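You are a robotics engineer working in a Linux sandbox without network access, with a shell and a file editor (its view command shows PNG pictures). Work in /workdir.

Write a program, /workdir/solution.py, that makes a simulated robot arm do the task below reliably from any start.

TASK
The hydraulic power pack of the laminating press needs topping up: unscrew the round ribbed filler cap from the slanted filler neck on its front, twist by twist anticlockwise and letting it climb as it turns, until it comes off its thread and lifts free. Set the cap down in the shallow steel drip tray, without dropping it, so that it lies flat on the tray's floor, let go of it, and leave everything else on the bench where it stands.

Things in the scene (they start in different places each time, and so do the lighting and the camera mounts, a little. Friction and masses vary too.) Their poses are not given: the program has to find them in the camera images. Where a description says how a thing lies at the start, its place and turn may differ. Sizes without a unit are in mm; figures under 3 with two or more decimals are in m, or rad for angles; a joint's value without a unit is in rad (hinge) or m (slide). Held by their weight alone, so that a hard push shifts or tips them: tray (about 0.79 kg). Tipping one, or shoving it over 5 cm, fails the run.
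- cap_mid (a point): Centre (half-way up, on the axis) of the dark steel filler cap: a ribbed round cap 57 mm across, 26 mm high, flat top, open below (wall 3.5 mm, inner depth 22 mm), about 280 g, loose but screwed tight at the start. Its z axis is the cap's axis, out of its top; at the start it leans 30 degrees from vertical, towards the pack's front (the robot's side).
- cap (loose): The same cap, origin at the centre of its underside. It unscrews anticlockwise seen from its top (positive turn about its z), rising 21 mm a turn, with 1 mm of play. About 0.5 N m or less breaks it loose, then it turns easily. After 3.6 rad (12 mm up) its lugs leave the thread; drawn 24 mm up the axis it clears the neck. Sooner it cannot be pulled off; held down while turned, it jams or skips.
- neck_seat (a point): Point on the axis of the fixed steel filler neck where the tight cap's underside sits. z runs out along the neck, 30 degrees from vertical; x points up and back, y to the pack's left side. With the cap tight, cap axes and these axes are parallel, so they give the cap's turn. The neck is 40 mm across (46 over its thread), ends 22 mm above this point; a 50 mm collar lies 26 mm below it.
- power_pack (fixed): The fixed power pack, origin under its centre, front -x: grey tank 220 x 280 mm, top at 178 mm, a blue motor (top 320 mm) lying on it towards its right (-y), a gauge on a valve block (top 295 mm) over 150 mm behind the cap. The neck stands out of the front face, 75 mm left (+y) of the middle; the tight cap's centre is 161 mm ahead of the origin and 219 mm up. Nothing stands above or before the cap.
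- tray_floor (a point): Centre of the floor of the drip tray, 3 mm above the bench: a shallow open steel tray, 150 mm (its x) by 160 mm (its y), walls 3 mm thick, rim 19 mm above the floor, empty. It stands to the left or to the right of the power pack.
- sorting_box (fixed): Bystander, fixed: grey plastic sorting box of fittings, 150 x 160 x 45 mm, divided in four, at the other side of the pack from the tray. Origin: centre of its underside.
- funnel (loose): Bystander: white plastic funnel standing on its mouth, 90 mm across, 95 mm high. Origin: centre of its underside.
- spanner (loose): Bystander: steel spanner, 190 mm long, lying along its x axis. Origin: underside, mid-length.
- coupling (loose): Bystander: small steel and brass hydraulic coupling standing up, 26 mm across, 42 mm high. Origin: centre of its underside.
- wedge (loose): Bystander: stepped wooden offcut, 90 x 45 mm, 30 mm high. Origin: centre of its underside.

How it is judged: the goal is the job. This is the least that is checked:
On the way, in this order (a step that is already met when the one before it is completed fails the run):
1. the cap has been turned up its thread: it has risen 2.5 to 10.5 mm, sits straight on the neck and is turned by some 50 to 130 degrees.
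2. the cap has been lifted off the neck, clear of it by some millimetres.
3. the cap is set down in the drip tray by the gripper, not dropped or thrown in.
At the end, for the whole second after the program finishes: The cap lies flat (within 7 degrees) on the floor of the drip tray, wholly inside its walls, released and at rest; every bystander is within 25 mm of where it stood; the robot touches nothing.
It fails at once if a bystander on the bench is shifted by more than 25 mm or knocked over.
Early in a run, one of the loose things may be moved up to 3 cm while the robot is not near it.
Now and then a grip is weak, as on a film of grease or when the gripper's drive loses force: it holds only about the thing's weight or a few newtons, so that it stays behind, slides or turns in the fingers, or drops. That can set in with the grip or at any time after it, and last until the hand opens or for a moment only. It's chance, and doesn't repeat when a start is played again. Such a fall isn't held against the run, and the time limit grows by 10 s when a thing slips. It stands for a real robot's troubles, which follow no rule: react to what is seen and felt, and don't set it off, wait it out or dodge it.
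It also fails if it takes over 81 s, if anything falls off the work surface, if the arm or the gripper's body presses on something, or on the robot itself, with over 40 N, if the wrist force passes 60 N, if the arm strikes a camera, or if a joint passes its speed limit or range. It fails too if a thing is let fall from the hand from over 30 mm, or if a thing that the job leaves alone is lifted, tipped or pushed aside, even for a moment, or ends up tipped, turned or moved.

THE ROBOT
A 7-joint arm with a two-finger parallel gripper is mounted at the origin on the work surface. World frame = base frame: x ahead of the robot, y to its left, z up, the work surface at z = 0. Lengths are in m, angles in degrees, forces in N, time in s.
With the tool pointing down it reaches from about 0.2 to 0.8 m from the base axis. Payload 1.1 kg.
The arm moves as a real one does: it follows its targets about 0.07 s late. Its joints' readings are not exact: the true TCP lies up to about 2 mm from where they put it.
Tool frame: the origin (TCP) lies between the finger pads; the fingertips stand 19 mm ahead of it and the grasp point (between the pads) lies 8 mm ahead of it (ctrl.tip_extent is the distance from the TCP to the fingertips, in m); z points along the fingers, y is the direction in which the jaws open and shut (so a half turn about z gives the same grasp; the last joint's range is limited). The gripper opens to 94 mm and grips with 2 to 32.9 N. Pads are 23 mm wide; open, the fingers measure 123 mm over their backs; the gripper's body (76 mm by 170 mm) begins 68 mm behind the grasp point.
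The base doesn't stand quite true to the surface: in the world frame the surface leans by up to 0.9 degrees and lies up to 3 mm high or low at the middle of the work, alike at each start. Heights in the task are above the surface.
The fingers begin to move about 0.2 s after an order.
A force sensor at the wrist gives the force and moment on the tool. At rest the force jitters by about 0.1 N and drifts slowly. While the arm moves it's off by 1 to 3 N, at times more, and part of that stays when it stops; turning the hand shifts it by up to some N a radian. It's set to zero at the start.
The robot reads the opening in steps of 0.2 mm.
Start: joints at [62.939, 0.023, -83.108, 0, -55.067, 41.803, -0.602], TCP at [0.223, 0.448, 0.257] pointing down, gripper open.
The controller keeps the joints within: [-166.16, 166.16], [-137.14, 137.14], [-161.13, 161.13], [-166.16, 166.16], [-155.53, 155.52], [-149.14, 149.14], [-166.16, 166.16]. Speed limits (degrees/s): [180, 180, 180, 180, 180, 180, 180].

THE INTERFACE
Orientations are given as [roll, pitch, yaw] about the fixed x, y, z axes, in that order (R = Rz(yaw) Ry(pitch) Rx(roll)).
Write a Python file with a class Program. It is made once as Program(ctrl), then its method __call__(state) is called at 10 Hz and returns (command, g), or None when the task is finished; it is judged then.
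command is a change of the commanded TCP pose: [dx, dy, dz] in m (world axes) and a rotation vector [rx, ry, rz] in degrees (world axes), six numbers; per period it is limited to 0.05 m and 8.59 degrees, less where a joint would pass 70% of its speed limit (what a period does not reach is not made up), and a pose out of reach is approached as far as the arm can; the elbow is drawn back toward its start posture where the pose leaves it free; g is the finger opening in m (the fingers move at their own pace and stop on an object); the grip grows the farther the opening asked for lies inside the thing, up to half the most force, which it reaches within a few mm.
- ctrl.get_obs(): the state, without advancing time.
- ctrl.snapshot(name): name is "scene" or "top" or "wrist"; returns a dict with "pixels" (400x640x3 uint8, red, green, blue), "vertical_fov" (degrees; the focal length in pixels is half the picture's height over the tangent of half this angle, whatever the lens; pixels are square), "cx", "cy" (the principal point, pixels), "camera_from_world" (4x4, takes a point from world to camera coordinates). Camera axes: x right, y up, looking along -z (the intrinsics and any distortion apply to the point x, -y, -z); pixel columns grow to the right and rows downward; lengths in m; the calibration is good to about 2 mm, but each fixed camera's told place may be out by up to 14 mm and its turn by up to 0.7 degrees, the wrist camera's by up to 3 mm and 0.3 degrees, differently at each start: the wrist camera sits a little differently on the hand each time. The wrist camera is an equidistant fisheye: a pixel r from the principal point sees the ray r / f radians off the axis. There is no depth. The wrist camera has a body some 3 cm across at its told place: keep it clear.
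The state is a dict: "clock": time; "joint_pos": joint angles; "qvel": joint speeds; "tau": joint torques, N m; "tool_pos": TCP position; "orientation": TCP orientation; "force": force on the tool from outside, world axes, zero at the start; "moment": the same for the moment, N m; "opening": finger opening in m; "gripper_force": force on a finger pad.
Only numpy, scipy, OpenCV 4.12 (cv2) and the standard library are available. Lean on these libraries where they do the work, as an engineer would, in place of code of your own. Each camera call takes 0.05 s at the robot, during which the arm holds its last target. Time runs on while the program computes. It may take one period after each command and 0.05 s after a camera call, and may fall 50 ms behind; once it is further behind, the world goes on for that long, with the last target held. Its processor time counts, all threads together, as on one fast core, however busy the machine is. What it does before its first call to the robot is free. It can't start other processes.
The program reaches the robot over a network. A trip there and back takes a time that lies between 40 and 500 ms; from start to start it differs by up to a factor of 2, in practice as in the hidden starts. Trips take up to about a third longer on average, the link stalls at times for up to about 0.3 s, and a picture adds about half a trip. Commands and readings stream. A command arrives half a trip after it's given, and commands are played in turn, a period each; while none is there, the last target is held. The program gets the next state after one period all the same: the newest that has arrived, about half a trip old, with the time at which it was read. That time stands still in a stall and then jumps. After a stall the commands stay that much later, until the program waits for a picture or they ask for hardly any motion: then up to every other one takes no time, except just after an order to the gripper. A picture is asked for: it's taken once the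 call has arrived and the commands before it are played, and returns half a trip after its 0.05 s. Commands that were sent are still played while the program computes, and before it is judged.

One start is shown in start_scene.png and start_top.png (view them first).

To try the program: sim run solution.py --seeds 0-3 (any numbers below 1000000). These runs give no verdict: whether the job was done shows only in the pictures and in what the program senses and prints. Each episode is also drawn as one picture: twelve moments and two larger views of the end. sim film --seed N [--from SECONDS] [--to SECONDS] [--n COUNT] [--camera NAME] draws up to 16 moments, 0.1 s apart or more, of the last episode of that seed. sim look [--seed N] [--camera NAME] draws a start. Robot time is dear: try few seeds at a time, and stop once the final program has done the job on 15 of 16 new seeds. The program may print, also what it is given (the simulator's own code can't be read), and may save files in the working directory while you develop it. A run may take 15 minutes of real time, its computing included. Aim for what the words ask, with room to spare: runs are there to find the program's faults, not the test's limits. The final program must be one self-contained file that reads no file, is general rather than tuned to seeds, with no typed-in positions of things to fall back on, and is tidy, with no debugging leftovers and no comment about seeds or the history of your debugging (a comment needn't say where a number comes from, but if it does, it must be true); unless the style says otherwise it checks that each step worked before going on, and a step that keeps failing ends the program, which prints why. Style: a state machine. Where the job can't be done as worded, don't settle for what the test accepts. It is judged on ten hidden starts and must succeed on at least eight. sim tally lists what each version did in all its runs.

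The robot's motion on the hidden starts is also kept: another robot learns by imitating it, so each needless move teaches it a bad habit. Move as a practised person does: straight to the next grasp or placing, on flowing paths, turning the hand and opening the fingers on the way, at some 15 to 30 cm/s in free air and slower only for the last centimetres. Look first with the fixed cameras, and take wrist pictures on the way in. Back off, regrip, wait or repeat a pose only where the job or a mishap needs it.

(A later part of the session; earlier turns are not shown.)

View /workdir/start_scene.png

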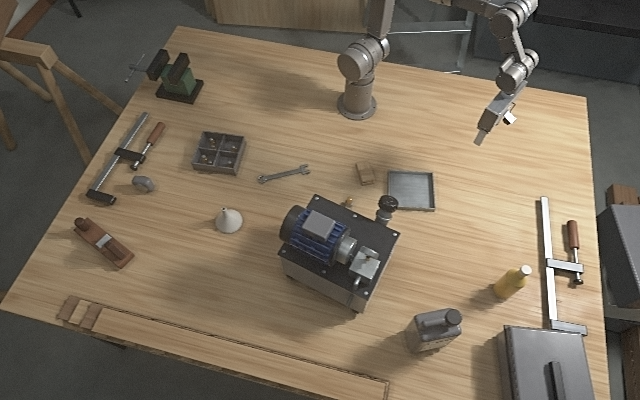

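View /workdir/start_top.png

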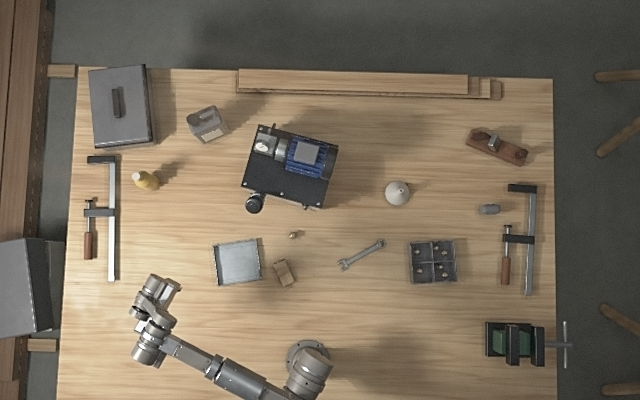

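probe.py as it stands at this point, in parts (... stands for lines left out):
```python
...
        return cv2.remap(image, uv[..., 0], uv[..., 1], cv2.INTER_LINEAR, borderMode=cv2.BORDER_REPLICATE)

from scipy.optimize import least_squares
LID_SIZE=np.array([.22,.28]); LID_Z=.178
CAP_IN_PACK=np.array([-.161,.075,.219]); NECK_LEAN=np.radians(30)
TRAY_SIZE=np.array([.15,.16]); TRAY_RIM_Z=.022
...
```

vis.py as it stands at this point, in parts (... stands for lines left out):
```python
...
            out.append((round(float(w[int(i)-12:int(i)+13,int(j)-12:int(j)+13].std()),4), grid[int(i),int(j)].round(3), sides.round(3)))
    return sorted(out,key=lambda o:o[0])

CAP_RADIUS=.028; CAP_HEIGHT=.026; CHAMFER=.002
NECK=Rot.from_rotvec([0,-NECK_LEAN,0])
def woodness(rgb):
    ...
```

```bash
cd /workdir; sed -i 's/LID_SIZE=np.array(\[.22,.28\])/LID_SIZE=np.array([.226,.286])/; s/CAP_RADIUS=.028;/CAP_RADIUS=.0277;/' vis.py
sed -n '/^import pickle,time/,/^    def run/p' probe.py > base.txt; cat vis.py base.txt > probe.py; sed -i 's/q_%d/r_%d/' probe.py; cat >> probe.py <<'E'
        s.p=s.st['tool_pos'].copy(); s.R=Rot.from_euler('xyz',s.st['orientation'],degrees=True)
        pk,sc,_=find_pack(View(s.snap('top')))
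        cap=yawed(pk[2]).apply(CAP_IN_PACK)+[*pk[:2],0]
        N=yawed(pk[2])*NECK; ax=N.apply(UP)
        H=lambda a:N*yawed(np.radians(a))*Rot.from_rotvec([0,np.pi,0])
        yield from s.move(cap+ax*.125,H(-25),2.5)
        v=View(s.snap('wrist'),True); o=lambda q:pack_outline(q,v.eye)
        pose=slide(v,o,np.r_[cap-[0,0,.005],pk[2]],.048,.003)
        pose,e,edge=fit_outline(v,o,pose,np.array([.02,.02,.005,.1]),(6,5,3,2))
        print(pose,np.mean(abs(e)<1)); cap=pose[:3]; N=yawed(pose[3])*NECK; ax=N.apply(UP)
        s.shots.append(('pose',pose,None))
        s.g=.075
        P=lambda a:cap+ax*(.011+.021*a/360)
        yield from s.move(P(0),H(-25),1.3)
        yield from s.wait(4)
        s.g=.045
        yield from s.wait(12)
        yield from s.move(P(110),H(85),2.5)
        yield from s.wait(4); s.snap('wrist')
        s.g=.072
        yield from s.wait(7)
        yield from s.move(P(110),H(-25),1.5)
        s.snap('wrist')
        s.g=.045
        yield from s.wait(10)
        yield from s.move(P(230),H(95),2.5)
        yield from s.wait(3)
        yield from s.move(P(230)+.025*ax,H(95),2.5)
        yield from s.wait(5); s.snap('wrist')
E
sim run probe.py --seeds 0-1
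cat > show.py <<'E'
from vis import *
import pickle,glob,sys
np.set_printoptions(precision=1,suppress=True,linewidth=200,floatmode='fixed')
for f in sorted(glob.glob('data/r_*'))[-int(sys.argv[1]):]:
    l,s=pickle.load(open(f,'rb')); pose=[x[1] for x in s if x[0]=='pose'][0]; N=yawed(pose[3])*NECK
    print(f)
    for st,p,rv,g in l[36:]:
        R=Rot.from_euler('xyz',st['orientation'],degrees=True); x=(N.inv()*R).apply([-1,0,0])
        print('%.2f'%st['clock'],'cmd',N.inv().apply(p-pose[:3])*1e3,'pos',N.inv().apply(st['tool_pos']-pose[:3])*1e3,'a %.0f'%np.degrees(np.arctan2(x[1],x[0])),'F',N.inv().apply(st['force']),'M',N.inv().apply(st['moment'])*100,'g %.0f %.1f %.1f'%(g*1e3,st['opening']*1e3,st['gripper_force']))
E
python3 show.py 2 | cut -c1-130 > o.txt; head -140 o.txt
```

```bash
cd /workdir; tail -n +141 o.txt
```

```text
seed 0: ran (19.67 s, 0.12 s of it while the program computed)
  peaks (forces smoothed over 0.04 s; joint_speed as a share of its limit): {'wrist_N': 24.59, 'joint_speed': 0.48}
  printed:
    [ 0.51761682  0.04483834  0.21306224 -0.29072833] 0.9108910891089109
seed 1: ran (19.74 s, 0.27 s of it while the program computed)
  peaks (forces smoothed over 0.04 s; joint_speed as a share of its limit): {'wrist_N': 23.1, 'joint_speed': 0.48}
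  printed:
    [ 0.47361415 -0.03540216  0.2117757   0.27048342] 0.8910891089108911
seed 0 drawn, picture: /workdir/pics/film_8_0.png
seed 1 drawn, picture: /workdir/pics/film_8_1.png
2 run
data/r_1799216839588.pkl
4.13 cmd [-0.0  0.1 11.5] pos [-0.5  3.3 27.0] a -25 F [-0.8  0.6 -0.1] M [ 1.1 29.9  0.7] g 75 75.0 0.0
4.24 cmd [-0.0  0.0 11.0] pos [-0.5  1.1 17.3] a -25 F [-1.4  0.2 -0.4] M [ 0.8 30.5  1.0] g 75 75.0 0.0
4.34 cmd [-0.0  0.0 11.0] pos [-0.4 -0.1 12.8] a -25 F [-1.2  0.5  0.3] M [ 1.8 29.8  0.2] g 75 75.0 0.0
4.44 cmd [-0.0  0.0 11.0] pos [-0.1 -0.6 11.6] a -25 F [-1.5  0.5  0.1] M [ 1.3 30.4  1.0] g 75 75.0 0.0
4.53 cmd [-0.0  0.0 11.0] pos [ 0.1 -0.7 11.6] a -25 F [-1.5  0.3  0.1] M [ 0.4 30.9  1.4] g 75 75.0 0.0
4.64 cmd [-0.0  0.0 11.0] pos [ 0.5 -0.1 11.6] a -25 F [-1.2  0.3  0.2] M [ 1.6 30.2  1.0] g 75 75.0 0.0
4.74 cmd [-0.0  0.0 11.0] pos [ 0.6  0.0 11.6] a -25 F [-1.3  0.4  0.1] M [ 1.5 29.8  1.4] g 45 75.0 0.0
4.83 cmd [-0.0  0.0 11.0] pos [ 0.7  0.1 11.6] a -25 F [-1.3  0.5  0.3] M [ 1.4 29.9  0.0] g 45 75.0 0.0
4.94 cmd [-0.0  0.0 11.0] pos [ 0.7  0.2 11.6] a -25 F [-1.1  0.5  0.2] M [ 1.4 29.7  0.6] g 45 75.0 0.0
5.03 cmd [-0.0  0.0 11.0] pos [ 0.8  0.2 11.6] a -25 F [-1.3  0.4  0.3] M [ 1.3 29.8  0.6] g 45 74.6 0.0
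5.14 cmd [-0.0  0.0 11.0] pos [ 0.6 -0.9 11.5] a -25 F [-10.9 -18.5   0.5] M [-305.9  189.3  -15.4] g 45 59.4 8.9
5.24 cmd [-0.0  0.0 11.0] pos [ 0.6 -1.5 11.4] a -25 F [-4.6 -5.1  0.6] M [-123.7   99.1    9.1] g 45 57.4 16.4
5.35 cmd [-0.0  0.0 11.0] pos [ 0.6 -1.5 11.4] a -25 F [-4.5 -5.2  0.4] M [-123.2   99.1    8.6] g 45 57.4 16.4
5.44 cmd [-0.0  0.0 11.0] pos [ 0.6 -1.5 11.4] a -25 F [-4.3 -5.2  0.6] M [-123.7   99.4    8.7] g 45 57.4 16.4
5.54 cmd [-0.0  0.0 11.0] pos [ 0.6 -1.5 11.4] a -25 F [-4.3 -5.1  0.5] M [-124.2   99.1    8.3] g 45 57.4 16.4
5.65 cmd [-0.0  0.0 11.0] pos [ 0.6 -1.5 11.4] a -25 F [-4.5 -5.1  0.5] M [-123.6   98.5    8.8] g 45 57.4 16.4
5.75 cmd [-0.0  0.0 11.0] pos [ 0.6 -1.5 11.4] a -25 F [-4.4 -5.1  0.5] M [-123.9   99.5    8.3] g 45 57.4 16.4
5.84 cmd [-0.0  0.0 11.0] pos [ 0.7 -1.5 11.4] a -25 F [-4.4 -5.3  0.5] M [-124.5   99.7    7.6] g 45 57.4 16.4
5.95 cmd [-0.0 -0.0 11.0] pos [ 0.6 -1.4 11.4] a -25 F [-4.5 -5.1  0.5] M [-124.3   99.9    9.1] g 45 57.4 16.4
6.03 cmd [-0.0  0.0 11.0] pos [ 0.6 -1.4 11.4] a -25 F [-4.5 -5.2  0.6] M [-125.0   98.5    8.8] g 45 57.4 16.4
6.14 cmd [-0.0  0.0 11.1] pos [ 0.6 -1.4 11.4] a -25 F [-4.6 -5.1  0.6] M [-124.6   99.8    5.6] g 45 57.4 16.4
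6.24 cmd [-0.0  0.0 11.2] pos [ 0.6 -1.4 11.4] a -25 F [-4.6 -5.0  0.9] M [-122.6  100.4  -10.8] g 45 57.4 16.4
6.34 cmd [-0.0  0.0 11.4] pos [ 0.6 -1.4 11.4] a -24 F [-6.0 -4.6  2.3] M [-117.1  112.0  -19.2] g 45 57.4 16.4
6.44 cmd [-0.0  0.0 11.6] pos [ 0.5 -1.4 11.4] a -23 F [-7.0 -4.6  5.5] M [-115.7  143.0  -21.7] g 45 57.4 16.4
6.54 cmd [-0.0  0.0 11.9] pos [ 0.4 -1.4 11.5] a -20 F [-7.7 -6.8  8.6] M [-156.7  154.1  -19.6] g 45 57.4 16.4
6.64 cmd [-0.0  0.0 12.2] pos [ 0.3 -1.5 11.5] a -17 F [-9.8 -9.5 11.6] M [-194.2  186.8  -22.2] g 45 57.4 16.4
6.74 cmd [-0.0  0.0 12.6] pos [ 0.4 -1.6 11.6] a -12 F [-10.6 -11.9  12.4] M [-223.9  202.3  -21.4] g 45 57.4 16.4
6.83 cmd [-0.0  0.0 13.0] pos [ 0.7 -1.9 11.7] a -8 F [-10.7 -10.1   8.8] M [-218.2  183.2  -19.9] g 45 57.4 16.4
6.94 cmd [-0.0  0.0 13.5] pos [ 1.1 -2.2 11.6] a -1 F [-6.8 -8.4 11.1] M [-180.6  130.6  -17.6] g 45 57.4 16.4
7.04 cmd [-0.0  0.0 14.0] pos [ 1.5 -2.4 11.8] a 6 F [-4.3 -7.7  7.5] M [-153.3   93.5  -12.9] g 45 57.4 16.4
7.14 cmd [-0.0  0.0 14.4] pos [ 1.6 -2.5 12.0] a 14 F [-4.6 -7.8  7.4] M [-175.9   96.0  -14.3] g 45 57.4 16.4
7.24 cmd [ 0.0 -0.0 14.9] pos [ 1.6 -2.4 12.3] a 22 F [ -6.1 -10.6   6.2] M [-203.5  107.7  -16.8] g 45 57.4 16.4
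7.34 cmd [-0.0  0.0 15.4] pos [ 1.6 -2.5 12.8] a 30 F [ -7.3 -11.6   8.3] M [-236.7  125.7  -17.0] g 45 57.4 16.4
7.44 cmd [-0.0 -0.0 15.8] pos [ 1.6 -2.5 13.2] a 38 F [ -8.0 -13.6   9.0] M [-284.1  157.4  -20.7] g 45 57.4 16.4
7.54 cmd [-0.0  0.0 16.2] pos [ 1.6 -2.6 13.6] a 46 F [ -9.2 -14.6   9.8] M [-293.9  161.9  -22.1] g 45 57.4 16.4
7.65 cmd [-0.0  0.0 16.5] pos [ 1.6 -2.7 14.1] a 54 F [ -9.1 -16.5   9.5] M [-305.6  166.1  -22.8] g 45 57.4 16.4
7.74 cmd [-0.0 -0.0 16.8] pos [ 1.7 -2.8 14.4] a 61 F [ -8.3 -16.6  10.5] M [-311.3  163.2  -21.7] g 45 57.4 16.4
7.84 cmd [-0.0  0.0 17.0] pos [ 1.7 -2.8 14.8] a 67 F [ -9.0 -15.1   9.9] M [-317.0  168.8  -24.4] g 45 57.4 16.4
7.94 cmd [ 0.0 -0.0 17.2] pos [ 1.7 -2.9 15.1] a 72 F [ -8.0 -17.4   9.9] M [-322.3  170.2  -23.1] g 45 57.4 16.4
8.04 cmd [-0.0  0.0 17.3] pos [ 1.8 -2.9 15.3] a 77 F [ -9.6 -16.5   8.9] M [-324.6  171.3  -22.2] g 45 57.4 16.4
8.14 cmd [ 0.0  0.0 17.4] pos [ 1.8 -2.9 15.5] a 80 F [ -8.4 -16.9   9.6] M [-326.4  168.9  -21.4] g 45 57.4 16.4
8.24 cmd [-0.0  0.0 17.4] pos [ 1.8 -2.8 15.6] a 83 F [ -9.2 -16.3   9.3] M [-316.9  170.7  -23.2] g 45 57.4 16.4
8.33 cmd [-0.0  0.0 17.4] pos [ 1.9 -2.8 15.6] a 84 F [ -9.1 -16.4  10.8] M [-310.5  169.5  -23.8] g 45 57.4 16.4
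8.44 cmd [-0.0  0.0 17.4] pos [ 1.8 -2.8 15.6] a 85 F [ -8.8 -15.3  10.6] M [-299.1  166.2  -20.5] g 45 57.4 16.4
8.53 cmd [-0.0  0.0 17.4] pos [ 1.8 -2.8 15.6] a 85 F [ -8.8 -15.5  11.1] M [-297.4  165.8  -23.4] g 45 57.4 16.4
8.64 cmd [-0.0  0.0 17.4] pos [ 1.8 -2.8 15.6] a 85 F [ -8.8 -15.5  11.2] M [-299.0  166.2  -24.9] g 45 57.4 16.4
8.75 cmd [-0.0  0.0 17.4] pos [ 1.8 -2.8 15.6] a 85 F [ -8.5 -15.8  11.7] M [-301.8  162.9  -24.8] g 45 57.4 16.4
8.84 cmd [-0.0  0.0 17.4] pos [ 1.8 -2.8 15.6] a 85 F [ -8.4 -16.0  12.6] M [-304.2  160.5  -25.5] g 72 57.4 16.4
9.12 cmd [-0.0  0.0 17.4] pos [ 1.8 -2.7 15.5] a 85 F [ -8.1 -15.9  13.4] M [-304.1  155.6  -22.5] g 72 57.4 16.4
9.22 cmd [-0.0  0.0 17.4] pos [ 1.8 -2.7 15.5] a 85 F [ -7.9 -16.0  13.9] M [-305.3  154.2  -23.2] g 72 57.4 16.4
9.32 cmd [-0.0  0.0 17.4] pos [ 1.3 -0.8 15.1] a 85 F [-2.0  0.7 -0.1] M [ 2.0 45.6  0.8] g 72 59.8 0.0
9.43 cmd [-0.0  0.0 17.4] pos [ 1.0  2.3 14.9] a 85 F [-0.1  1.0 -0.1] M [ 2.1 28.3  0.4] g 72 70.1 0.0
9.53 cmd [-0.0  0.0 17.4] pos [ 0.0  3.0 14.8] a 85 F [0.0 0.5 0.2] M [-0.6 27.9  0.7] g 72 71.9 0.0
9.62 cmd [-0.0  0.0 17.4] pos [-0.6  3.3 14.8] a 85 F [0.3 0.6 0.5] M [-1.1 28.5  1.0] g 72 71.9 0.0
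9.73 cmd [-0.0  0.0 17.4] pos [-1.6  2.7 14.9] a 85 F [0.7 0.5 0.3] M [-1.0 27.3  2.2] g 72 72.1 0.0
9.82 cmd [-0.0  0.0 17.4] pos [-1.9  2.1 15.0] a 85 F [0.3 0.5 0.3] M [-0.6 29.7  1.0] g 72 72.1 0.0
9.93 cmd [-0.0  0.0 17.4] pos [-1.0  1.3 16.0] a 85 F [-0.2  0.7  0.2] M [-0.2 27.5  1.3] g 72 72.1 0.0
10.03 cmd [-0.0  0.0 17.4] pos [-0.0  0.8 17.1] a 84 F [ 0.3  0.2 -0.0] M [-0.0 27.9  2.2] g 72 72.1 0.0
10.12 cmd [-0.0  0.0 17.4] pos [ 0.3  0.6 17.5] a 81 F [0.9 0.2 0.5] M [ 0.9 28.2  1.5] g 72 72.1 0.0
10.22 cmd [-0.0  0.0 17.4] pos [ 0.5  0.5 17.9] a 75 F [ 0.7 -0.1  0.4] M [ 0.7 29.3  0.6] g 72 72.1 0.0
10.32 cmd [-0.0  0.0 17.4] pos [ 0.7  0.4 18.3] a 67 F [ 1.0 -1.2  0.3] M [-0.0 28.8  1.6] g 72 72.1 0.0
10.42 cmd [-0.0  0.0 17.4] pos [ 0.9  0.4 18.7] a 59 F [-0.6  0.2  0.0] M [-0.1 29.8  1.2] g 72 72.1 0.0
10.53 cmd [-0.0  0.0 17.4] pos [ 1.2  0.3 19.2] a 50 F [-0.4 -0.9  0.1] M [ 1.5 27.6  0.6] g 72 72.1 0.0
10.62 cmd [-0.0  0.0 17.4] pos [ 1.5  0.3 19.6] a 41 F [ 0.2 -0.9 -1.9] M [-0.3 28.6  0.1] g 72 72.1 0.0
10.72 cmd [-0.0  0.0 17.4] pos [ 1.7  0.3 20.0] a 33 F [-0.6 -0.4  0.9] M [-0.3 29.3  0.9] g 72 72.1 0.0
10.82 cmd [-0.0  0.0 17.4] pos [ 2.0  0.3 20.4] a 24 F [-0.5  1.9  0.8] M [ 0.4 30.0  0.4] g 72 72.1 0.0
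10.93 cmd [-0.0  0.0 17.4] pos [ 2.3  0.4 20.8] a 15 F [0.2 0.5 0.7] M [ 0.7 29.4  0.6] g 72 72.1 0.0
11.03 cmd [-0.0  0.0 17.4] pos [ 2.5  0.4 21.1] a 8 F [-1.6 -0.1  0.9] M [ 1.5 28.7 -1.7] g 72 72.1 0.0
11.12 cmd [-0.0  0.0 17.4] pos [ 2.7  0.4 21.4] a 2 F [-1.0  0.3 -0.4] M [ 0.4 30.5 -0.1] g 72 72.1 0.0
11.22 cmd [-0.0  0.0 17.4] pos [ 2.8  0.4 21.5] a -1 F [-0.9  0.4  0.2] M [ 1.2 30.2  0.4] g 45 72.1 0.0
11.50 cmd [-0.0  0.0 17.4] pos [ 1.2  0.5 19.0] a -2 F [-0.8 -0.1  0.0] M [ 0.7 29.7  0.2] g 45 72.1 0.0
11.59 cmd [-0.0  0.0 17.4] pos [ 0.8  0.5 18.4] a -2 F [-0.9  0.1  0.1] M [-0.4 29.5  1.2] g 45 72.1 0.0
11.68 cmd [-0.0  0.0 17.4] pos [ 0.7  0.6 18.1] a -2 F [-0.9 -0.2 -0.0] M [ 1.4 29.7  0.1] g 45 71.3 0.0
11.78 cmd [-0.0  0.0 17.4] pos [ 0.9 -1.1 18.2] a -2 F [-2.5 -7.4  0.8] M [-132.5   47.7    9.0] g 45 57.8 16.5
11.88 cmd [-0.0  0.0 17.4] pos [ 0.9 -1.3 18.3] a -2 F [-1.7 -3.5  0.1] M [-60.5  39.1   1.6] g 45 57.8 16.4
11.99 cmd [-0.0  0.0 17.4] pos [ 0.9 -1.3 18.3] a -2 F [-0.3 -4.7 -1.1] M [-78.8  17.6   0.4] g 45 57.8 16.4
12.07 cmd [-0.0  0.0 17.4] pos [ 0.9 -1.3 18.4] a -2 F [-0.3 -4.6 -2.3] M [-79.9  14.9   0.2] g 45 57.8 16.4
12.19 cmd [-0.0  0.0 17.4] pos [ 0.9 -1.3 18.4] a -2 F [-0.1 -4.6 -2.8] M [-79.5  13.2   2.3] g 45 57.8 16.4
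12.29 cmd [-0.0  0.0 17.4] pos [ 0.9 -1.3 18.4] a -2 F [-0.1 -4.6 -3.1] M [-78.8  14.4   1.1] g 45 57.8 16.4
12.40 cmd [ 0.0 -0.0 17.4] pos [ 0.9 -1.3 18.4] a -2 F [-0.2 -4.6 -3.3] M [-76.5  14.2   0.9] g 45 57.8 16.4
12.49 cmd [ 0.0 -0.0 17.4] pos [ 0.9 -1.3 18.4] a -2 F [-0.2 -4.4 -3.4] M [-75.9  15.9   1.5] g 45 57.8 16.4
12.59 cmd [ 0.0 -0.0 17.5] pos [ 0.9 -1.3 18.4] a -2 F [-0.2 -4.2 -3.6] M [-75.9  17.1   1.1] g 45 57.8 16.4
12.69 cmd [-0.0  0.0 17.6] pos [ 0.8 -1.3 18.4] a -2 F [-0.8 -4.5 -1.9] M [-82.6  26.0  -8.0] g 45 57.8 16.4
12.79 cmd [-0.0  0.0 17.8] pos [ 0.8 -1.3 18.5] a -1 F [-1.6 -5.1 -0.7] M [-92.3  39.1  -9.1] g 45 57.8 16.4
12.90 cmd [-0.0  0.0 18.1] pos [ 0.8 -1.3 18.5] a 1 F [-1.0 -5.8 -1.2] M [-106.4   52.3  -10.9] g 45 57.8 16.4
13.00 cmd [-0.0  0.0 18.4] pos [ 0.7 -1.4 18.6] a 4 F [-3.3 -8.1  1.8] M [-133.4   79.1  -12.5] g 45 57.8 16.4
13.09 cmd [-0.0  0.0 18.8] pos [ 0.7 -1.4 18.7] a 8 F [-5.3 -7.7  4.2] M [-171.5  114.6  -16.2] g 45 57.8 16.5
13.19 cmd [-0.0  0.0 19.2] pos [ 0.6 -1.5 18.8] a 12 F [ -8.5 -11.2  11.2] M [-227.3  165.9  -22.4] g 45 57.8 16.5
13.29 cmd [ 0.0 -0.0 19.6] pos [ 0.4 -1.8 19.1] a 18 F [ -7.7 -10.3  12.9] M [-215.3  165.3  -26.4] g 45 57.8 16.5
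13.39 cmd [-0.0  0.0 20.1] pos [ 0.4 -2.0 19.6] a 25 F [ -9.3 -10.9   8.8] M [-223.4  175.1  -21.0] g 45 57.8 16.5
13.49 cmd [ 0.0 -0.0 20.7] pos [ 0.5 -2.3 20.2] a 33 F [-10.5 -13.1   8.0] M [-239.2  189.4  -20.7] g 45 57.8 16.5
13.59 cmd [-0.0  0.0 21.2] pos [ 1.1 -2.5 21.0] a 41 F [ -7.5 -11.1   9.0] M [-182.6  151.1  -15.6] g 45 57.8 16.4
13.69 cmd [ 0.0 -0.0 21.7] pos [ 2.1 -2.6 21.9] a 50 F [-1.5 -6.2  3.1] M [-101.3   65.1   -9.7] g 45 57.8 16.4
13.78 cmd [-0.0  0.0 22.2] pos [ 2.5 -2.6 22.5] a 58 F [-0.5 -4.8  2.2] M [-80.1  41.2  -5.5] g 45 57.8 16.4
13.89 cmd [ 0.0 -0.0 22.7] pos [ 2.8 -2.4 23.1] a 67 F [-0.8 -5.8  0.5] M [-91.7  44.4  -6.3] g 45 57.8 16.4
13.99 cmd [ 0.0  0.0 23.1] pos [ 2.7 -2.3 23.5] a 76 F [-0.0 -4.9  1.3] M [-96.1  51.8  -6.4] g 45 57.8 16.4
14.10 cmd [ 0.0  0.0 23.5] pos [ 2.6 -2.1 23.9] a 85 F [-1.2 -5.2  2.1] M [-114.7   69.3   -8.5] g 45 57.8 16.4
14.19 cmd [-0.0  0.0 23.8] pos [ 2.5 -2.0 24.2] a 91 F [-0.2 -7.4  3.0] M [-133.3   84.9   -8.4] g 45 57.8 16.4
14.28 cmd [ 0.0 -0.0 24.0] pos [ 2.4 -1.9 24.5] a 97 F [-2.9 -7.3  3.7] M [-152.8  102.8  -12.8] g 45 57.8 16.4
14.39 cmd [ 0.0 -0.0 24.2] pos [ 2.3 -1.9 24.8] a 103 F [-4.8 -9.4  4.2] M [-197.5  138.1  -15.6] g 45 57.8 16.4
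14.49 cmd [-0.0  0.0 24.3] pos [ 2.2 -1.8 25.0] a 108 F [-6.1 -9.6  3.5] M [-222.5  157.4  -15.4] g 45 57.8 16.4
14.59 cmd [-0.0  0.0 24.4] pos [ 2.1 -1.8 25.2] a 112 F [-5.8 -9.8  4.0] M [-218.3  155.3  -16.2] g 45 57.8 16.4
14.70 cmd [-0.0  0.0 24.4] pos [ 2.1 -1.8 25.3] a 114 F [ -5.5 -10.2   4.9] M [-221.2  158.7  -16.0] g 45 57.8 16.4
14.79 cmd [ 0.0 -0.0 24.4] pos [ 2.0 -1.9 25.4] a 116 F [ -5.7 -10.4   5.6] M [-220.2  163.0  -16.7] g 45 57.8 16.4
14.89 cmd [ 0.0 -0.0 24.4] pos [ 2.1 -1.9 25.4] a 117 F [-6.0 -9.9  6.2] M [-219.2  165.9  -17.6] g 45 57.8 16.4
15.00 cmd [ 0.0 -0.0 24.4] pos [ 2.0 -1.9 25.4] a 117 F [-6.2 -9.8  6.8] M [-219.1  168.3  -17.6] g 45 57.8 16.4
15.09 cmd [ 0.0 -0.0 24.4] pos [ 2.1 -1.9 25.4] a 117 F [-6.3 -9.8  6.9] M [-219.0  168.2  -17.8] g 45 57.8 16.4
15.20 cmd [ 0.0 -0.0 24.4] pos [ 2.1 -1.9 25.4] a 117 F [-6.3 -9.8  6.7] M [-219.7  168.4  -17.7] g 45 57.8 16.4
15.29 cmd [-0.0  0.0 24.5] pos [ 2.0 -1.9 25.4] a 117 F [-6.3 -9.8  6.8] M [-219.4  168.3  -18.4] g 45 57.8 16.4
15.39 cmd [-0.0  0.0 24.8] pos [ 2.1 -1.9 25.4] a 117 F [-6.4 -9.8  6.8] M [-218.9  168.9  -17.8] g 45 57.8 16.4
15.50 cmd [ 0.0 -0.0 25.2] pos [ 2.0 -1.9 25.4] a 117 F [-6.4 -9.8  6.7] M [-219.4  168.1  -19.4] g 45 57.8 16.4
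15.53 cmd [ 0.0 -0.0 25.9] pos [ 2.0 -1.9 25.4] a 117 F [-5.7 -8.4  6.4] M [-195.8  153.4  -16.4] g 45 57.8 16.4
15.69 cmd [ 0.0 -0.0 26.7] pos [ 2.0 -2.0 25.5] a 117 F [-3.6 -5.6  5.6] M [-138.9  113.8  -10.4] g 45 57.8 16.4
15.79 cmd [ 0.0  0.0 27.9] pos [ 2.0 -2.1 25.6] a 117 F [-1.6 -5.5  2.2] M [-135.0   70.8   -6.2] g 45 57.8 16.4
15.89 cmd [ 0.0  0.0 29.2] pos [ 2.0 -2.2 25.8] a 117 F [-0.1 -6.0 -3.7] M [-135.5   31.8   -1.3] g 45 57.8 16.4
15.97 cmd [-0.0 -0.0 30.7] pos [ 2.0 -2.3 26.1] a 117 F [ 1.4 -5.9 -5.3] M [-127.7    1.6    0.6] g 45 57.8 16.4
16.09 cmd [ 0.0 -0.0 32.4] pos [ 2.0 -2.3 26.9] a 117 F [ 2.3 -5.5 -4.9] M [-115.9  -23.8    1.5] g 45 57.8 16.4
16.20 cmd [ 0.0 -0.0 34.1] pos [ 1.9 -2.3 27.8] a 117 F [ 3.0 -5.3 -5.0] M [-120.1  -33.0    1.5] g 45 57.8 16.4
16.29 cmd [ 0.0 -0.0 36.0] pos [ 1.8 -2.2 28.8] a 117 F [ 4.0 -4.8 -4.6] M [-110.5  -40.2    0.2] g 45 57.8 16.4
16.39 cmd [-0.0  0.0 37.9] pos [ 1.6 -2.0 30.0] a 117 F [ 3.8 -4.7 -4.2] M [-107.0  -36.7    0.7] g 45 57.8 16.4
16.49 cmd [ 0.0 -0.0 39.7] pos [ 1.2 -1.1 31.9] a 117 F [ 3.0 -2.6 -3.3] M [-69.9 -30.5   0.5] g 45 57.8 16.4
16.59 cmd [ 0.0 -0.0 41.5] pos [-0.2  0.2 33.4] a 117 F [-0.4  0.5 -2.3] M [-36.9  27.7   3.3] g 45 57.8 16.4
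16.68 cmd [ 0.0 -0.0 43.1] pos [-0.8  0.4 35.1] a 117 F [ 1.9 -2.2 -4.8] M [-57.2   3.0   1.7] g 45 57.8 16.4
16.79 cmd [ 0.0 -0.0 44.7] pos [-2.1  1.8 38.3] a 117 F [-1.8  1.4 -2.4] M [ 6.3 60.0  1.4] g 45 57.8 16.4
16.89 cmd [ 0.0 -0.0 46.0] pos [-1.3  1.7 41.0] a 117 F [-0.7  0.8 -2.6] M [ 0.4 51.6  1.0] g 45 57.8 16.4
16.99 cmd [ 0.0 -0.0 47.1] pos [-0.3  1.0 43.6] a 117 F [-1.3  1.0 -1.7] M [-0.2 52.6  1.2] g 45 57.8 16.4
17.10 cmd [ 0.0 -0.0 48.0] pos [ 0.1  0.6 45.6] a 117 F [-1.2  1.1 -2.4] M [ 0.9 53.5  1.4] g 45 57.8 16.4
17.19 cmd [ 0.0 -0.0 48.6] pos [ 0.2  0.4 46.9] a 117 F [-1.2  1.6 -2.8] M [-0.1 53.0  1.3] g 45 57.8 16.4
17.29 cmd [ 0.0 -0.0 49.1] pos [ 0.4  0.4 48.0] a 117 F [-1.1  0.8 -2.4] M [-0.2 53.1  1.9] g 45 57.8 16.4
17.39 cmd [ 0.0 -0.0 49.3] pos [ 0.7  0.5 48.8] a 117 F [-1.3  0.7 -2.8] M [ 0.1 53.7  0.9] g 45 57.8 16.4
17.50 cmd [ 0.0 -0.0 49.4] pos [ 0.7  0.4 49.4] a 117 F [-1.0  1.0 -2.7] M [ 0.7 53.3  1.8] g 45 57.8 16.4
17.59 cmd [ 0.0 -0.0 49.4] pos [ 0.7  0.4 49.7] a 117 F [-1.0  1.1 -2.5] M [ 0.8 52.9  1.1] g 45 57.8 16.4
17.70 cmd [ 0.0 -0.0 49.4] pos [ 0.7  0.4 49.9] a 117 F [-1.0  1.2 -2.6] M [ 0.0 54.4  1.6] g 45 57.8 16.4
17.79 cmd [ 0.0 -0.0 49.4] pos [ 0.6  0.4 49.9] a 117 F [-1.0  1.1 -2.6] M [ 1.2 54.0  1.7] g 45 57.8 16.4
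17.89 cmd [ 0.0 -0.0 49.4] pos [ 0.6  0.5 50.0] a 117 F [-0.9  1.2 -2.3] M [-0.2 54.2  1.2] g 45 57.8 16.4
17.99 cmd [ 0.0 -0.0 49.4] pos [ 0.5  0.5 50.0] a 117 F [-1.1  1.2 -2.5] M [ 0.1 54.1  2.1] g 45 57.8 16.4
18.08 cmd [ 0.0 -0.0 49.4] pos [ 0.5  0.5 50.1] a 117 F [-1.0  1.1 -2.5] M [ 1.3 53.6  0.4] g 45 57.8 16.4
18.19 cmd [ 0.0 -0.0 49.4] pos [ 0.5  0.6 50.1] a 117 F [-0.9  1.1 -2.3] M [ 0.8 52.9  2.0] g 45 57.8 16.4
data/r_1799216841311.pkl
```

```text
4.05 cmd [ 0.0  0.0 11.5] pos [ 0.7  0.3 26.3] a -25 F [ 1.3 -1.3 -0.2] M [-3.1 26.6  0.7] g 75 75.0 0.0
4.15 cmd [-0.0 -0.0 11.0] pos [ 0.3  0.1 17.7] a -25 F [ 1.3 -1.8 -0.7] M [-2.3 25.7  0.6] g 75 75.0 0.0
4.25 cmd [-0.0 -0.0 11.0] pos [ 0.3 -0.0 13.0] a -25 F [ 1.7 -1.7 -0.2] M [-3.2 25.1  0.9] g 75 75.0 0.0
4.34 cmd [-0.0 -0.0 11.0] pos [ 0.5  0.1 11.7] a -25 F [ 0.9 -1.5 -0.6] M [-3.4 25.7  0.5] g 75 75.0 0.0
4.44 cmd [-0.0 -0.0 11.0] pos [ 0.7  0.3 11.6] a -25 F [ 1.1 -1.4 -0.5] M [-2.5 26.0  2.4] g 75 75.0 0.0
4.55 cmd [-0.0 -0.0 11.0] pos [ 0.9  0.4 11.7] a -25 F [ 1.1 -1.2 -0.4] M [-3.3 24.9  1.7] g 75 75.0 0.0
4.65 cmd [-0.0 -0.0 11.0] pos [ 1.0  0.5 11.7] a -25 F [ 1.1 -1.3 -0.4] M [-4.1 24.0  1.2] g 45 75.0 0.0
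4.74 cmd [-0.0 -0.0 11.0] pos [ 1.1  0.6 11.7] a -25 F [ 1.0 -1.5 -0.2] M [-2.6 26.1  0.8] g 45 75.0 0.0
4.85 cmd [-0.0 -0.0 11.0] pos [ 0.9  0.6 11.4] a -25 F [ 1.1 -1.7 -0.5] M [-4.2 24.9  1.1] g 45 75.0 0.0
4.95 cmd [-0.0 -0.0 11.0] pos [ 0.5  0.5 11.1] a -25 F [ 1.0 -1.3 -0.4] M [-3.5 25.8  1.0] g 45 74.6 0.0
5.05 cmd [-0.0 -0.0 11.0] pos [ 0.4  0.4 11.1] a -25 F [ 0.9 -1.5 -0.2] M [-4.6 25.1  1.0] g 45 60.8 0.0
5.15 cmd [-0.0 -0.0 11.0] pos [ 0.1 -0.1 11.1] a -25 F [ 2.8 -4.6 -0.1] M [-56.2 -10.3   2.0] g 45 57.4 16.5
5.25 cmd [-0.0 -0.0 11.0] pos [ 0.1 -0.1 11.1] a -25 F [ 2.6 -5.1  0.0] M [-60.1  -5.3   4.1] g 45 57.4 16.5
5.35 cmd [-0.0 -0.0 11.0] pos [ 0.1 -0.1 11.1] a -25 F [ 2.3 -5.0  0.4] M [-64.4   2.5   3.5] g 45 57.4 16.5
5.45 cmd [-0.0 -0.0 11.0] pos [ 0.1 -0.1 11.1] a -25 F [ 2.0 -5.4 -0.0] M [-68.8   4.4   4.3] g 45 57.4 16.5
5.55 cmd [-0.0 -0.0 11.0] pos [ 0.1 -0.1 11.1] a -25 F [ 2.0 -5.7 -0.2] M [-72.5   7.8   3.5] g 45 57.4 16.5
5.65 cmd [-0.0 -0.0 11.0] pos [ 0.1 -0.1 11.1] a -25 F [ 1.6 -5.8 -0.3] M [-75.1  11.3   3.9] g 45 57.4 16.5
5.74 cmd [-0.0 -0.0 11.0] pos [ 0.1 -0.1 11.1] a -25 F [ 1.6 -6.0 -0.4] M [-79.0  13.8   3.1] g 45 57.4 16.5
5.85 cmd [-0.0 -0.0 11.0] pos [ 0.1 -0.1 11.0] a -25 F [ 1.5 -6.9  3.1] M [-93.9  12.8   2.2] g 45 57.4 16.5
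5.95 cmd [-0.0 -0.0 11.0] pos [ 0.1 -0.1 11.1] a -25 F [ 1.8 -6.8  2.5] M [-91.5   8.3   3.0] g 45 57.4 16.5
6.05 cmd [-0.0 -0.0 11.1] pos [ 0.1 -0.1 11.0] a -25 F [ 1.7 -6.9  2.4] M [-92.9   8.8   1.2] g 45 57.4 16.5
6.15 cmd [-0.0 -0.0 11.2] pos [ 0.1 -0.1 11.1] a -25 F [ 1.7 -6.8  2.2] M [-93.7   8.9 -14.7] g 45 57.4 16.5
6.25 cmd [-0.0 -0.0 11.4] pos [ 0.0 -0.1 11.1] a -24 F [ 0.9 -6.5  3.6] M [-83.4  20.2 -17.4] g 45 57.4 16.5
6.35 cmd [-0.0 -0.0 11.6] pos [ 0.0 -0.1 11.1] a -23 F [-0.1 -5.0  6.7] M [-62.0  45.7 -17.4] g 45 57.4 16.5
6.43 cmd [-0.0 -0.0 11.9] pos [ 0.0 -0.0 11.1] a -21 F [-1.9 -4.4  9.7] M [-49.1  65.7 -15.8] g 45 57.4 16.5
6.55 cmd [-0.0 -0.0 12.2] pos [ 0.0  0.1 11.2] a -17 F [-2.2 -5.2 13.1] M [-52.0  66.7 -12.3] g 45 57.4 16.5
6.65 cmd [-0.0 -0.0 12.6] pos [-0.0  0.2 11.4] a -13 F [-1.5 -4.4 10.2] M [-61.7  80.3 -11.0] g 45 57.4 16.4
6.75 cmd [ 0.0  0.0 13.0] pos [-0.2  0.0 11.5] a -7 F [-1.5 -5.3 10.3] M [-73.2  73.4 -10.4] g 45 57.4 16.4
6.84 cmd [-0.0 -0.0 13.5] pos [-0.4 -0.2 11.5] a -2 F [ 0.3 -5.1  9.3] M [-68.3  52.9  -9.5] g 45 57.4 16.4
6.95 cmd [-0.0 -0.0 14.0] pos [-0.8 -0.6 11.6] a 6 F [ 0.4 -5.8  9.7] M [-83.6  34.7 -10.1] g 45 57.4 16.4
7.05 cmd [-0.0 -0.0 14.4] pos [-1.0 -1.0 11.7] a 13 F [ 2.4 -8.2 10.5] M [-119.9    4.8  -13.5] g 45 57.4 16.4
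7.14 cmd [-0.0 -0.0 14.9] pos [-1.2 -1.4 11.9] a 21 F [ 3.0 -8.5 13.2] M [-150.4  -16.0  -15.9] g 45 57.4 16.4
7.23 cmd [-0.0 -0.0 15.4] pos [-1.7 -2.0 12.2] a 28 F [  3.1 -10.0  12.8] M [-198.5  -45.1  -20.1] g 45 57.6 16.4
7.34 cmd [-0.0 -0.0 15.8] pos [-1.6 -2.6 12.7] a 37 F [  6.6 -13.8  10.9] M [-241.5  -75.0  -20.0] g 45 57.6 16.4
7.45 cmd [ 0.0  0.0 16.2] pos [-1.1 -2.9 13.2] a 46 F [  5.6 -13.4  11.3] M [-252.5  -95.5  -19.4] g 45 57.6 16.4
7.55 cmd [ 0.0  0.0 16.5] pos [ 0.0 -2.3 13.8] a 53 F [ 7.3 -8.6  6.4] M [-176.6  -96.4  -13.5] g 45 57.4 16.4
7.64 cmd [-0.0 -0.0 16.8] pos [ 0.7 -1.8 14.0] a 60 F [ 4.4 -7.2  8.9] M [-137.0  -69.7  -13.8] g 45 57.4 16.4
7.75 cmd [ 0.0  0.0 17.0] pos [ 1.0 -1.9 14.4] a 67 F [ 3.8 -6.2 11.0] M [-128.7  -69.1  -15.3] g 45 57.4 16.4
7.84 cmd [ 0.0  0.0 17.2] pos [ 1.1 -1.9 14.7] a 72 F [ 4.1 -5.3 11.5] M [-116.2  -61.4  -15.2] g 45 57.4 16.4
7.94 cmd [ 0.0 -0.0 17.3] pos [ 1.2 -1.9 14.9] a 76 F [ 3.0 -4.9 12.7] M [-106.4  -54.9  -14.1] g 45 57.4 16.5
8.05 cmd [-0.0 -0.0 17.4] pos [ 1.3 -2.0 15.2] a 80 F [ 2.6 -4.5  9.3] M [-99.5 -55.9 -13.0] g 45 57.4 16.5
8.13 cmd [ 0.0  0.0 17.4] pos [ 1.4 -2.0 15.3] a 82 F [ 2.6 -5.3  9.8] M [-101.9  -51.6  -12.4] g 45 57.4 16.5
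8.25 cmd [-0.0 -0.0 17.4] pos [ 1.4 -2.0 15.4] a 84 F [ 2.4 -5.8  9.7] M [-103.5  -42.4  -12.9] g 45 57.4 16.5
8.32 cmd [-0.0 -0.0 17.4] pos [ 1.4 -2.0 15.5] a 84 F [ 2.4 -6.0  9.6] M [-104.5  -39.9  -12.2] g 45 57.4 16.5
8.45 cmd [-0.0 -0.0 17.4] pos [ 1.4 -2.0 15.5] a 85 F [ 1.9 -5.5  8.7] M [-102.9  -36.6  -10.9] g 45 57.4 16.5
8.52 cmd [-0.0 -0.0 17.4] pos [ 1.4 -2.0 15.5] a 85 F [ 1.9 -5.5  7.8] M [-102.9  -36.6  -11.6] g 45 57.4 16.5
8.65 cmd [-0.0 -0.0 17.4] pos [ 1.4 -2.1 15.6] a 85 F [ 3.2 -4.9  5.8] M [-89.8 -55.2  -9.4] g 45 57.4 16.4
8.74 cmd [-0.0 -0.0 17.4] pos [ 1.4 -2.1 15.6] a 85 F [ 3.8 -4.4  5.1] M [-80.0 -65.6  -7.0] g 72 57.4 16.4
9.03 cmd [-0.0 -0.0 17.4] pos [ 1.4 -2.1 15.7] a 85 F [ 3.8 -4.3  3.7] M [-80.7 -63.2  -6.9] g 72 57.4 16.4
9.13 cmd [-0.0 -0.0 17.4] pos [ 1.4 -2.1 15.7] a 85 F [ 3.9 -4.3  3.3] M [-81.2 -65.1  -6.7] g 72 57.4 16.4
9.23 cmd [-0.0 -0.0 17.4] pos [ 0.6 -1.6 15.5] a 85 F [-0.6  0.4 -0.2] M [ 2.1 27.9  1.2] g 72 59.8 0.0
9.32 cmd [-0.0 -0.0 17.4] pos [-1.0 -0.2 15.6] a 85 F [-0.0  0.3  0.2] M [-0.0 28.3  0.1] g 72 69.7 0.0
9.43 cmd [-0.0 -0.0 17.4] pos [-0.9 -0.3 16.1] a 85 F [-0.1  0.1  0.2] M [-0.8 28.9  0.0] g 72 71.7 0.0
9.53 cmd [-0.0 -0.0 17.4] pos [-0.7 -0.5 16.6] a 85 F [-0.1 -0.0 -0.5] M [ 0.4 28.6  0.9] g 72 71.9 0.0
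9.62 cmd [-0.0 -0.0 17.4] pos [-0.6 -0.5 16.8] a 85 F [ 0.1  0.1 -0.1] M [ 0.2 29.5  0.2] g 72 72.1 0.0
9.73 cmd [-0.0 -0.0 17.4] pos [-0.7 -0.6 17.0] a 85 F [-0.2 -0.2 -0.2] M [-0.8 28.2 -0.6] g 72 72.1 0.0
9.82 cmd [-0.0 -0.0 17.4] pos [-0.9 -0.3 17.2] a 85 F [ 0.1 -0.1 -0.3] M [-1.1 29.0  0.2] g 72 72.1 0.0
9.93 cmd [-0.0 -0.0 17.4] pos [-0.8  0.5 17.5] a 84 F [-0.6  0.0  0.1] M [-1.2 28.2  1.5] g 72 72.1 0.0
10.03 cmd [-0.0 -0.0 17.4] pos [-0.5  0.9 17.8] a 82 F [-1.4  0.8 -0.8] M [-0.6 29.9 -0.3] g 72 72.1 0.0
10.13 cmd [-0.0 -0.0 17.4] pos [-0.1  1.2 18.2] a 77 F [-0.4  0.9 -1.6] M [ 1.4 28.7  2.0] g 72 72.1 0.0
10.22 cmd [-0.0 -0.0 17.4] pos [ 0.5  1.4 18.6] a 72 F [-1.2  0.2  0.4] M [-1.5 29.3  1.2] g 72 72.1 0.0
10.33 cmd [-0.0 -0.0 17.4] pos [ 1.4  1.6 19.2] a 62 F [ 0.5 -0.1 -1.0] M [ 0.4 28.2  0.4] g 72 72.1 0.0
10.43 cmd [-0.0 -0.0 17.4] pos [ 2.3  1.7 19.8] a 53 F [ 0.8  0.6 -0.2] M [-0.3 28.9  1.3] g 72 72.1 0.0
10.53 cmd [-0.0 -0.0 17.4] pos [ 2.9  2.0 20.3] a 45 F [ 1.4 -0.5  0.1] M [-0.6 28.6  1.4] g 72 72.1 0.0
10.62 cmd [-0.0 -0.0 17.4] pos [ 3.5  2.2 20.8] a 37 F [ 1.9 -0.7 -0.5] M [-1.4 25.9  0.7] g 72 72.1 0.0
10.73 cmd [-0.0 -0.0 17.4] pos [ 3.4  2.1 20.6] a 27 F [ 1.7 -1.0 -0.3] M [-0.2 27.5  1.4] g 72 72.1 0.0
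10.83 cmd [-0.0 -0.0 17.4] pos [ 3.2  2.1 20.5] a 19 F [ 0.5 -1.2 -0.4] M [-2.0 26.1  1.1] g 72 72.1 0.0
10.93 cmd [-0.0 -0.0 17.4] pos [ 3.3  2.1 20.6] a 11 F [ 1.1 -1.5 -1.0] M [-0.8 26.6  0.1] g 72 72.1 0.0
11.03 cmd [-0.0 -0.0 17.4] pos [ 3.3  2.1 20.6] a 4 F [ 1.7 -1.3 -0.2] M [-1.6 25.2  1.0] g 72 72.1 0.0
11.12 cmd [-0.0 -0.0 17.4] pos [ 3.3  2.1 20.6] a 0 F [ 0.7 -1.5  0.1] M [-2.7 27.0  1.5] g 45 72.1 0.0
11.44 cmd [-0.0 -0.0 17.4] pos [ 1.6  1.0 19.1] a -2 F [ 0.7 -1.2 -0.7] M [-1.7 27.0  1.7] g 45 72.1 0.0
11.53 cmd [-0.0 -0.0 17.4] pos [ 1.1  0.8 18.7] a -2 F [ 0.9 -1.0 -0.1] M [-1.8 26.5  0.9] g 45 72.1 0.0
11.62 cmd [-0.0 -0.0 17.4] pos [ 1.0  0.6 18.6] a -2 F [ 1.0 -0.9  0.0] M [-1.4 26.2  1.0] g 45 71.3 0.0
11.74 cmd [-0.0 -0.0 17.4] pos [ 0.9  0.5 18.5] a -2 F [ 0.5 -1.5  0.8] M [-11.3  38.5   0.1] g 45 57.8 16.4
11.84 cmd [-0.0 -0.0 17.4] pos [ 0.9  0.5 18.5] a -2 F [ 0.4 -1.3  1.0] M [-9.7 36.1 -0.1] g 45 57.8 16.4
11.93 cmd [-0.0 -0.0 17.4] pos [ 0.9  0.5 18.5] a -2 F [ 0.4 -1.3  1.1] M [-9.5 37.5 -0.5] g 45 57.8 16.4
12.04 cmd [-0.0 -0.0 17.4] pos [ 0.9  0.5 18.5] a -2 F [-0.2 -1.8  1.7] M [-19.5  47.9  -0.6] g 45 57.8 16.4
12.13 cmd [-0.0 -0.0 17.4] pos [ 0.9  0.5 18.4] a -2 F [-0.1 -1.5  2.5] M [-16.0  45.8   0.5] g 45 57.8 16.5
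12.23 cmd [-0.0 -0.0 17.4] pos [ 0.9  0.4 18.4] a -2 F [ 0.1 -1.2  3.1] M [-12.6  43.3  -0.2] g 45 57.8 16.5
12.34 cmd [ 0.0  0.0 17.4] pos [ 0.9  0.4 18.4] a -2 F [ 0.4 -1.1  3.4] M [-10.4  39.4   0.6] g 45 57.8 16.5
12.43 cmd [ 0.0  0.0 17.4] pos [ 0.9  0.4 18.4] a -2 F [ 0.4 -0.8  3.6] M [-6.6 35.2  0.9] g 45 57.8 16.5
12.54 cmd [ 0.0  0.0 17.5] pos [ 0.9  0.4 18.4] a -2 F [ 0.8 -0.7  4.0] M [-3.0 30.7  0.7] g 45 57.8 16.5
12.62 cmd [-0.0 -0.0 17.6] pos [ 0.9  0.4 18.4] a -2 F [ 1.0 -0.5  4.1] M [ 0.4 26.7 -5.2] g 45 57.8 16.5
12.74 cmd [-0.0 -0.0 17.8] pos [ 0.9  0.4 18.4] a -1 F [ 1.4 -0.3  5.6] M [ 6.5 22.9 -8.9] g 45 57.8 16.5
12.84 cmd [-0.0 -0.0 18.1] pos [ 0.7  0.4 18.5] a 1 F [ 2.5 -1.6  6.7] M [-24.2  -3.6  -9.9] g 45 57.8 16.5
12.94 cmd [-0.0 -0.0 18.4] pos [ 0.6  0.4 18.5] a 3 F [ 2.7 -2.1  9.7] M [-31.1  -3.1 -12.7] g 45 57.8 16.5
13.03 cmd [-0.0 -0.0 18.8] pos [ 0.5  0.3 18.6] a 6 F [ 3.1 -2.7 13.9] M [-39.0  -4.9 -16.9] g 45 57.8 16.5
13.14 cmd [-0.0 -0.0 19.2] pos [ 0.3  0.2 18.9] a 12 F [ 2.7 -2.9 15.5] M [-49.6  -2.1 -17.5] g 45 57.8 16.5
13.22 cmd [ 0.0  0.0 19.6] pos [ 0.2  0.0 19.1] a 16 F [ 1.6 -2.5 15.9] M [-47.5   3.0 -19.2] g 45 57.8 16.5
13.34 cmd [-0.0 -0.0 20.1] pos [ 0.0 -0.2 19.5] a 24 F [ 1.7 -2.6 16.9] M [-57.2   8.5 -21.8] g 45 57.8 16.5
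13.42 cmd [ 0.0  0.0 20.7] pos [-0.1 -0.5 19.9] a 30 F [ 1.4 -2.0 17.9] M [-67.9   6.1 -21.5] g 45 57.8 16.5
13.53 cmd [ 0.0  0.0 21.2] pos [-0.2 -0.8 20.3] a 39 F [-0.6 -2.2 18.1] M [-76.7   8.9 -24.1] g 45 57.8 16.5
13.64 cmd [ 0.0  0.0 21.7] pos [-0.2 -1.2 20.9] a 49 F [-0.2 -5.2 18.6] M [-101.5   -2.5  -23.1] g 45 57.8 16.5
13.74 cmd [-0.0 -0.0 22.2] pos [-0.2 -1.6 21.4] a 57 F [ 0.1 -5.3 20.1] M [-105.7   -3.6  -25.9] g 45 57.8 16.5
13.83 cmd [ 0.0  0.0 22.7] pos [-0.0 -1.9 21.9] a 65 F [-0.1 -7.0 19.9] M [-110.2   -3.4  -23.2] g 45 57.8 16.5
13.94 cmd [ 0.0  0.0 23.1] pos [ 0.1 -2.3 22.4] a 74 F [-0.3 -7.2 20.4] M [-120.4   -6.8  -26.0] g 45 57.8 16.5
14.03 cmd [ 0.0  0.0 23.5] pos [ 0.3 -2.5 22.9] a 82 F [ 0.2 -6.5 20.6] M [-117.4   -7.9  -22.9] g 45 57.8 16.5
14.14 cmd [ 0.0  0.0 23.8] pos [ 0.6 -2.8 23.4] a 90 F [ 0.6 -6.3 19.7] M [-122.1  -11.9  -24.9] g 45 57.8 16.5
14.23 cmd [ 0.0  0.0 24.0] pos [ 0.8 -2.9 23.7] a 96 F [ 0.4 -7.4 20.1] M [-126.5  -12.2  -23.1] g 45 57.8 16.5
14.34 cmd [ 0.0  0.0 24.2] pos [ 1.1 -3.0 24.1] a 103 F [ 1.4 -7.5 20.5] M [-126.2  -16.8  -22.7] g 45 57.8 16.5
14.43 cmd [-0.0 -0.0 24.3] pos [ 1.2 -3.1 24.4] a 107 F [ 1.0 -7.8 19.8] M [-132.6  -22.3  -22.6] g 45 57.8 16.5
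14.54 cmd [-0.0 -0.0 24.4] pos [ 1.3 -3.1 24.7] a 111 F [ 2.0 -8.6 20.2] M [-140.9  -25.2  -23.0] g 45 57.8 16.5
14.63 cmd [ 0.0  0.0 24.4] pos [ 1.5 -2.8 24.8] a 114 F [ 2.2 -8.7 19.8] M [-140.3  -28.8  -21.8] g 45 57.8 16.5
14.72 cmd [ 0.0  0.0 24.4] pos [ 1.5 -2.7 24.9] a 116 F [ 1.9 -8.8 21.4] M [-145.4  -21.3  -22.4] g 45 57.8 16.5
14.83 cmd [ 0.0  0.0 24.4] pos [ 1.6 -2.7 25.0] a 117 F [ 1.5 -8.5 22.2] M [-146.2  -16.1  -24.4] g 45 57.8 16.5
14.92 cmd [ 0.0  0.0 24.4] pos [ 1.6 -2.6 25.0] a 117 F [ 1.9 -8.6 22.4] M [-144.9  -18.8  -23.5] g 45 57.8 16.5
15.04 cmd [ 0.0  0.0 24.4] pos [ 1.6 -2.7 25.0] a 117 F [ 1.7 -8.4 22.8] M [-145.0  -17.2  -24.4] g 45 57.8 16.5
15.14 cmd [-0.0 -0.0 24.4] pos [ 1.6 -2.6 25.0] a 117 F [ 1.7 -8.3 22.8] M [-145.5  -17.0  -25.0] g 45 57.8 16.5
15.24 cmd [ 0.0  0.0 24.5] pos [ 1.6 -2.7 25.1] a 117 F [ 1.9 -7.5 17.6] M [-133.8  -13.7  -20.6] g 45 57.8 16.5
15.34 cmd [ 0.0  0.0 24.8] pos [ 1.6 -2.6 25.1] a 117 F [ 2.4 -7.1 16.9] M [-123.3  -23.3  -19.4] g 45 57.8 16.5
15.44 cmd [ 0.0  0.0 25.2] pos [ 1.6 -2.7 25.2] a 117 F [ 3.0 -6.5 15.3] M [-112.8  -34.4  -18.6] g 45 57.8 16.5
15.53 cmd [ 0.0  0.0 25.9] pos [ 1.6 -2.7 25.2] a 117 F [ 2.9 -6.4 13.4] M [-110.6  -32.1  -15.5] g 45 57.8 16.5
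15.64 cmd [ 0.0  0.0 26.7] pos [ 1.6 -2.7 25.3] a 117 F [ 3.3 -5.7 10.2] M [-97.8 -35.2 -11.9] g 45 57.8 16.5
15.74 cmd [ 0.0 -0.0 27.9] pos [ 1.6 -2.7 25.4] a 117 F [ 3.6 -4.5  6.2] M [-79.8 -36.6  -9.6] g 45 57.8 16.5
15.84 cmd [-0.0 -0.0 29.2] pos [ 1.6 -2.5 25.6] a 117 F [ 4.6 -4.7  2.1] M [-86.6 -64.7  -4.3] g 45 57.8 16.4
15.92 cmd [-0.0 -0.0 30.7] pos [ 1.6 -2.1 25.9] a 117 F [ 4.7 -2.9 -2.1] M [-55.3 -72.0  -2.0] g 45 57.8 16.4
16.04 cmd [-0.0 -0.0 32.4] pos [ 1.7 -1.5 26.7] a 117 F [ 6.1 -2.4 -4.9] M [-38.7 -95.0  -1.2] g 45 57.8 16.4
16.14 cmd [ 0.0  0.0 34.1] pos [ 1.7 -1.3 27.8] a 117 F [ 6.2 -1.9 -5.0] M [ -36.4 -102.7   -0.4] g 45 57.8 16.4
16.24 cmd [-0.0 -0.0 36.0] pos [ 1.6 -1.1 29.1] a 117 F [ 6.0 -2.0 -4.6] M [-32.8 -97.8   0.1] g 45 57.8 16.4
16.33 cmd [ 0.0 -0.0 37.9] pos [ 1.4 -0.9 30.3] a 117 F [ 4.7 -1.7 -4.7] M [-27.6 -73.0  -0.9] g 45 57.8 16.4
16.40 cmd [ 0.0  0.0 39.7] pos [ 0.9 -0.8 31.1] a 117 F [ 3.7 -2.3 -6.5] M [-31.4 -56.6  -0.0] g 45 57.8 16.4
16.52 cmd [ 0.0  0.0 41.5] pos [ 0.6 -0.7 32.5] a 117 F [ 5.0 -1.1 -6.9] M [-24.6 -76.4   1.6] g 45 57.8 16.4
16.63 cmd [ 0.0  0.0 43.1] pos [-2.8 -2.2 34.1] a 117 F [-3.3  0.2 -2.4] M [ 1.5 65.5  0.6] g 45 57.8 16.4
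16.74 cmd [ 0.0 -0.0 44.7] pos [-3.1 -2.1 36.2] a 117 F [-1.5 -0.3 -4.4] M [-5.5 35.5 -1.4] g 45 57.8 16.4
16.84 cmd [ 0.0 -0.0 46.0] pos [-3.5 -1.3 39.2] a 117 F [-2.6  0.1 -3.7] M [-0.1 66.6  0.6] g 45 57.8 16.4
16.94 cmd [ 0.0  0.0 47.1] pos [-1.6 -0.4 42.5] a 117 F [-2.5 -0.8 -3.8] M [-1.1 62.6 -0.4] g 45 57.8 16.4
17.04 cmd [ 0.0  0.0 48.0] pos [-0.5 -0.1 45.0] a 117 F [-2.2 -0.7 -2.7] M [-0.3 62.4  0.7] g 45 57.8 16.4
17.14 cmd [ 0.0  0.0 48.6] pos [-0.0  0.1 46.7] a 117 F [-2.4  0.2 -2.9] M [-0.6 63.6  0.6] g 45 57.8 16.4
17.24 cmd [ 0.0  0.0 49.1] pos [ 0.2  0.2 47.9] a 117 F [-2.6 -0.4 -3.2] M [-1.4 62.5  0.5] g 45 57.8 16.4
17.32 cmd [ 0.0  0.0 49.3] pos [ 0.3  0.3 48.7] a 117 F [-3.0 -0.3 -3.3] M [-1.3 64.7  0.5] g 45 57.8 16.4
17.44 cmd [-0.0 -0.0 49.4] pos [ 0.4  0.3 49.4] a 117 F [-2.9 -0.7 -3.6] M [-2.7 63.9 -0.2] g 45 57.8 16.4
17.53 cmd [ 0.0  0.0 49.4] pos [ 0.4  0.3 49.8] a 117 F [-3.0 -0.6 -3.9] M [-4.0 65.3 -0.9] g 45 57.8 16.4
17.64 cmd [ 0.0  0.0 49.4] pos [ 0.4  0.3 50.0] a 117 F [-2.9 -0.7 -3.7] M [-3.8 65.1  0.2] g 45 57.8 16.4
17.74 cmd [ 0.0  0.0 49.4] pos [ 0.4  0.3 50.0] a 117 F [-3.1 -0.8 -3.4] M [-3.0 64.4 -0.4] g 45 57.8 16.4
17.84 cmd [ 0.0  0.0 49.4] pos [ 0.3  0.3 50.1] a 117 F [-3.1 -0.6 -3.5] M [-2.8 64.1 -1.9] g 45 57.8 16.4
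17.94 cmd [ 0.0  0.0 49.4] pos [ 0.3  0.2 50.1] a 117 F [-3.0 -0.6 -3.5] M [-2.5 63.7 -0.5] g 45 57.8 16.4
18.03 cmd [ 0.0  0.0 49.4] pos [ 0.3  0.2 50.1] a 117 F [-2.9 -0.6 -3.5] M [-2.1 64.5 -0.8] g 45 57.8 16.4
18.14 cmd [ 0.0  0.0 49.4] pos [ 0.2  0.1 50.1] a 117 F [-2.9 -0.7 -3.4] M [-1.2 63.8 -0.1] g 45 57.8 16.4
```

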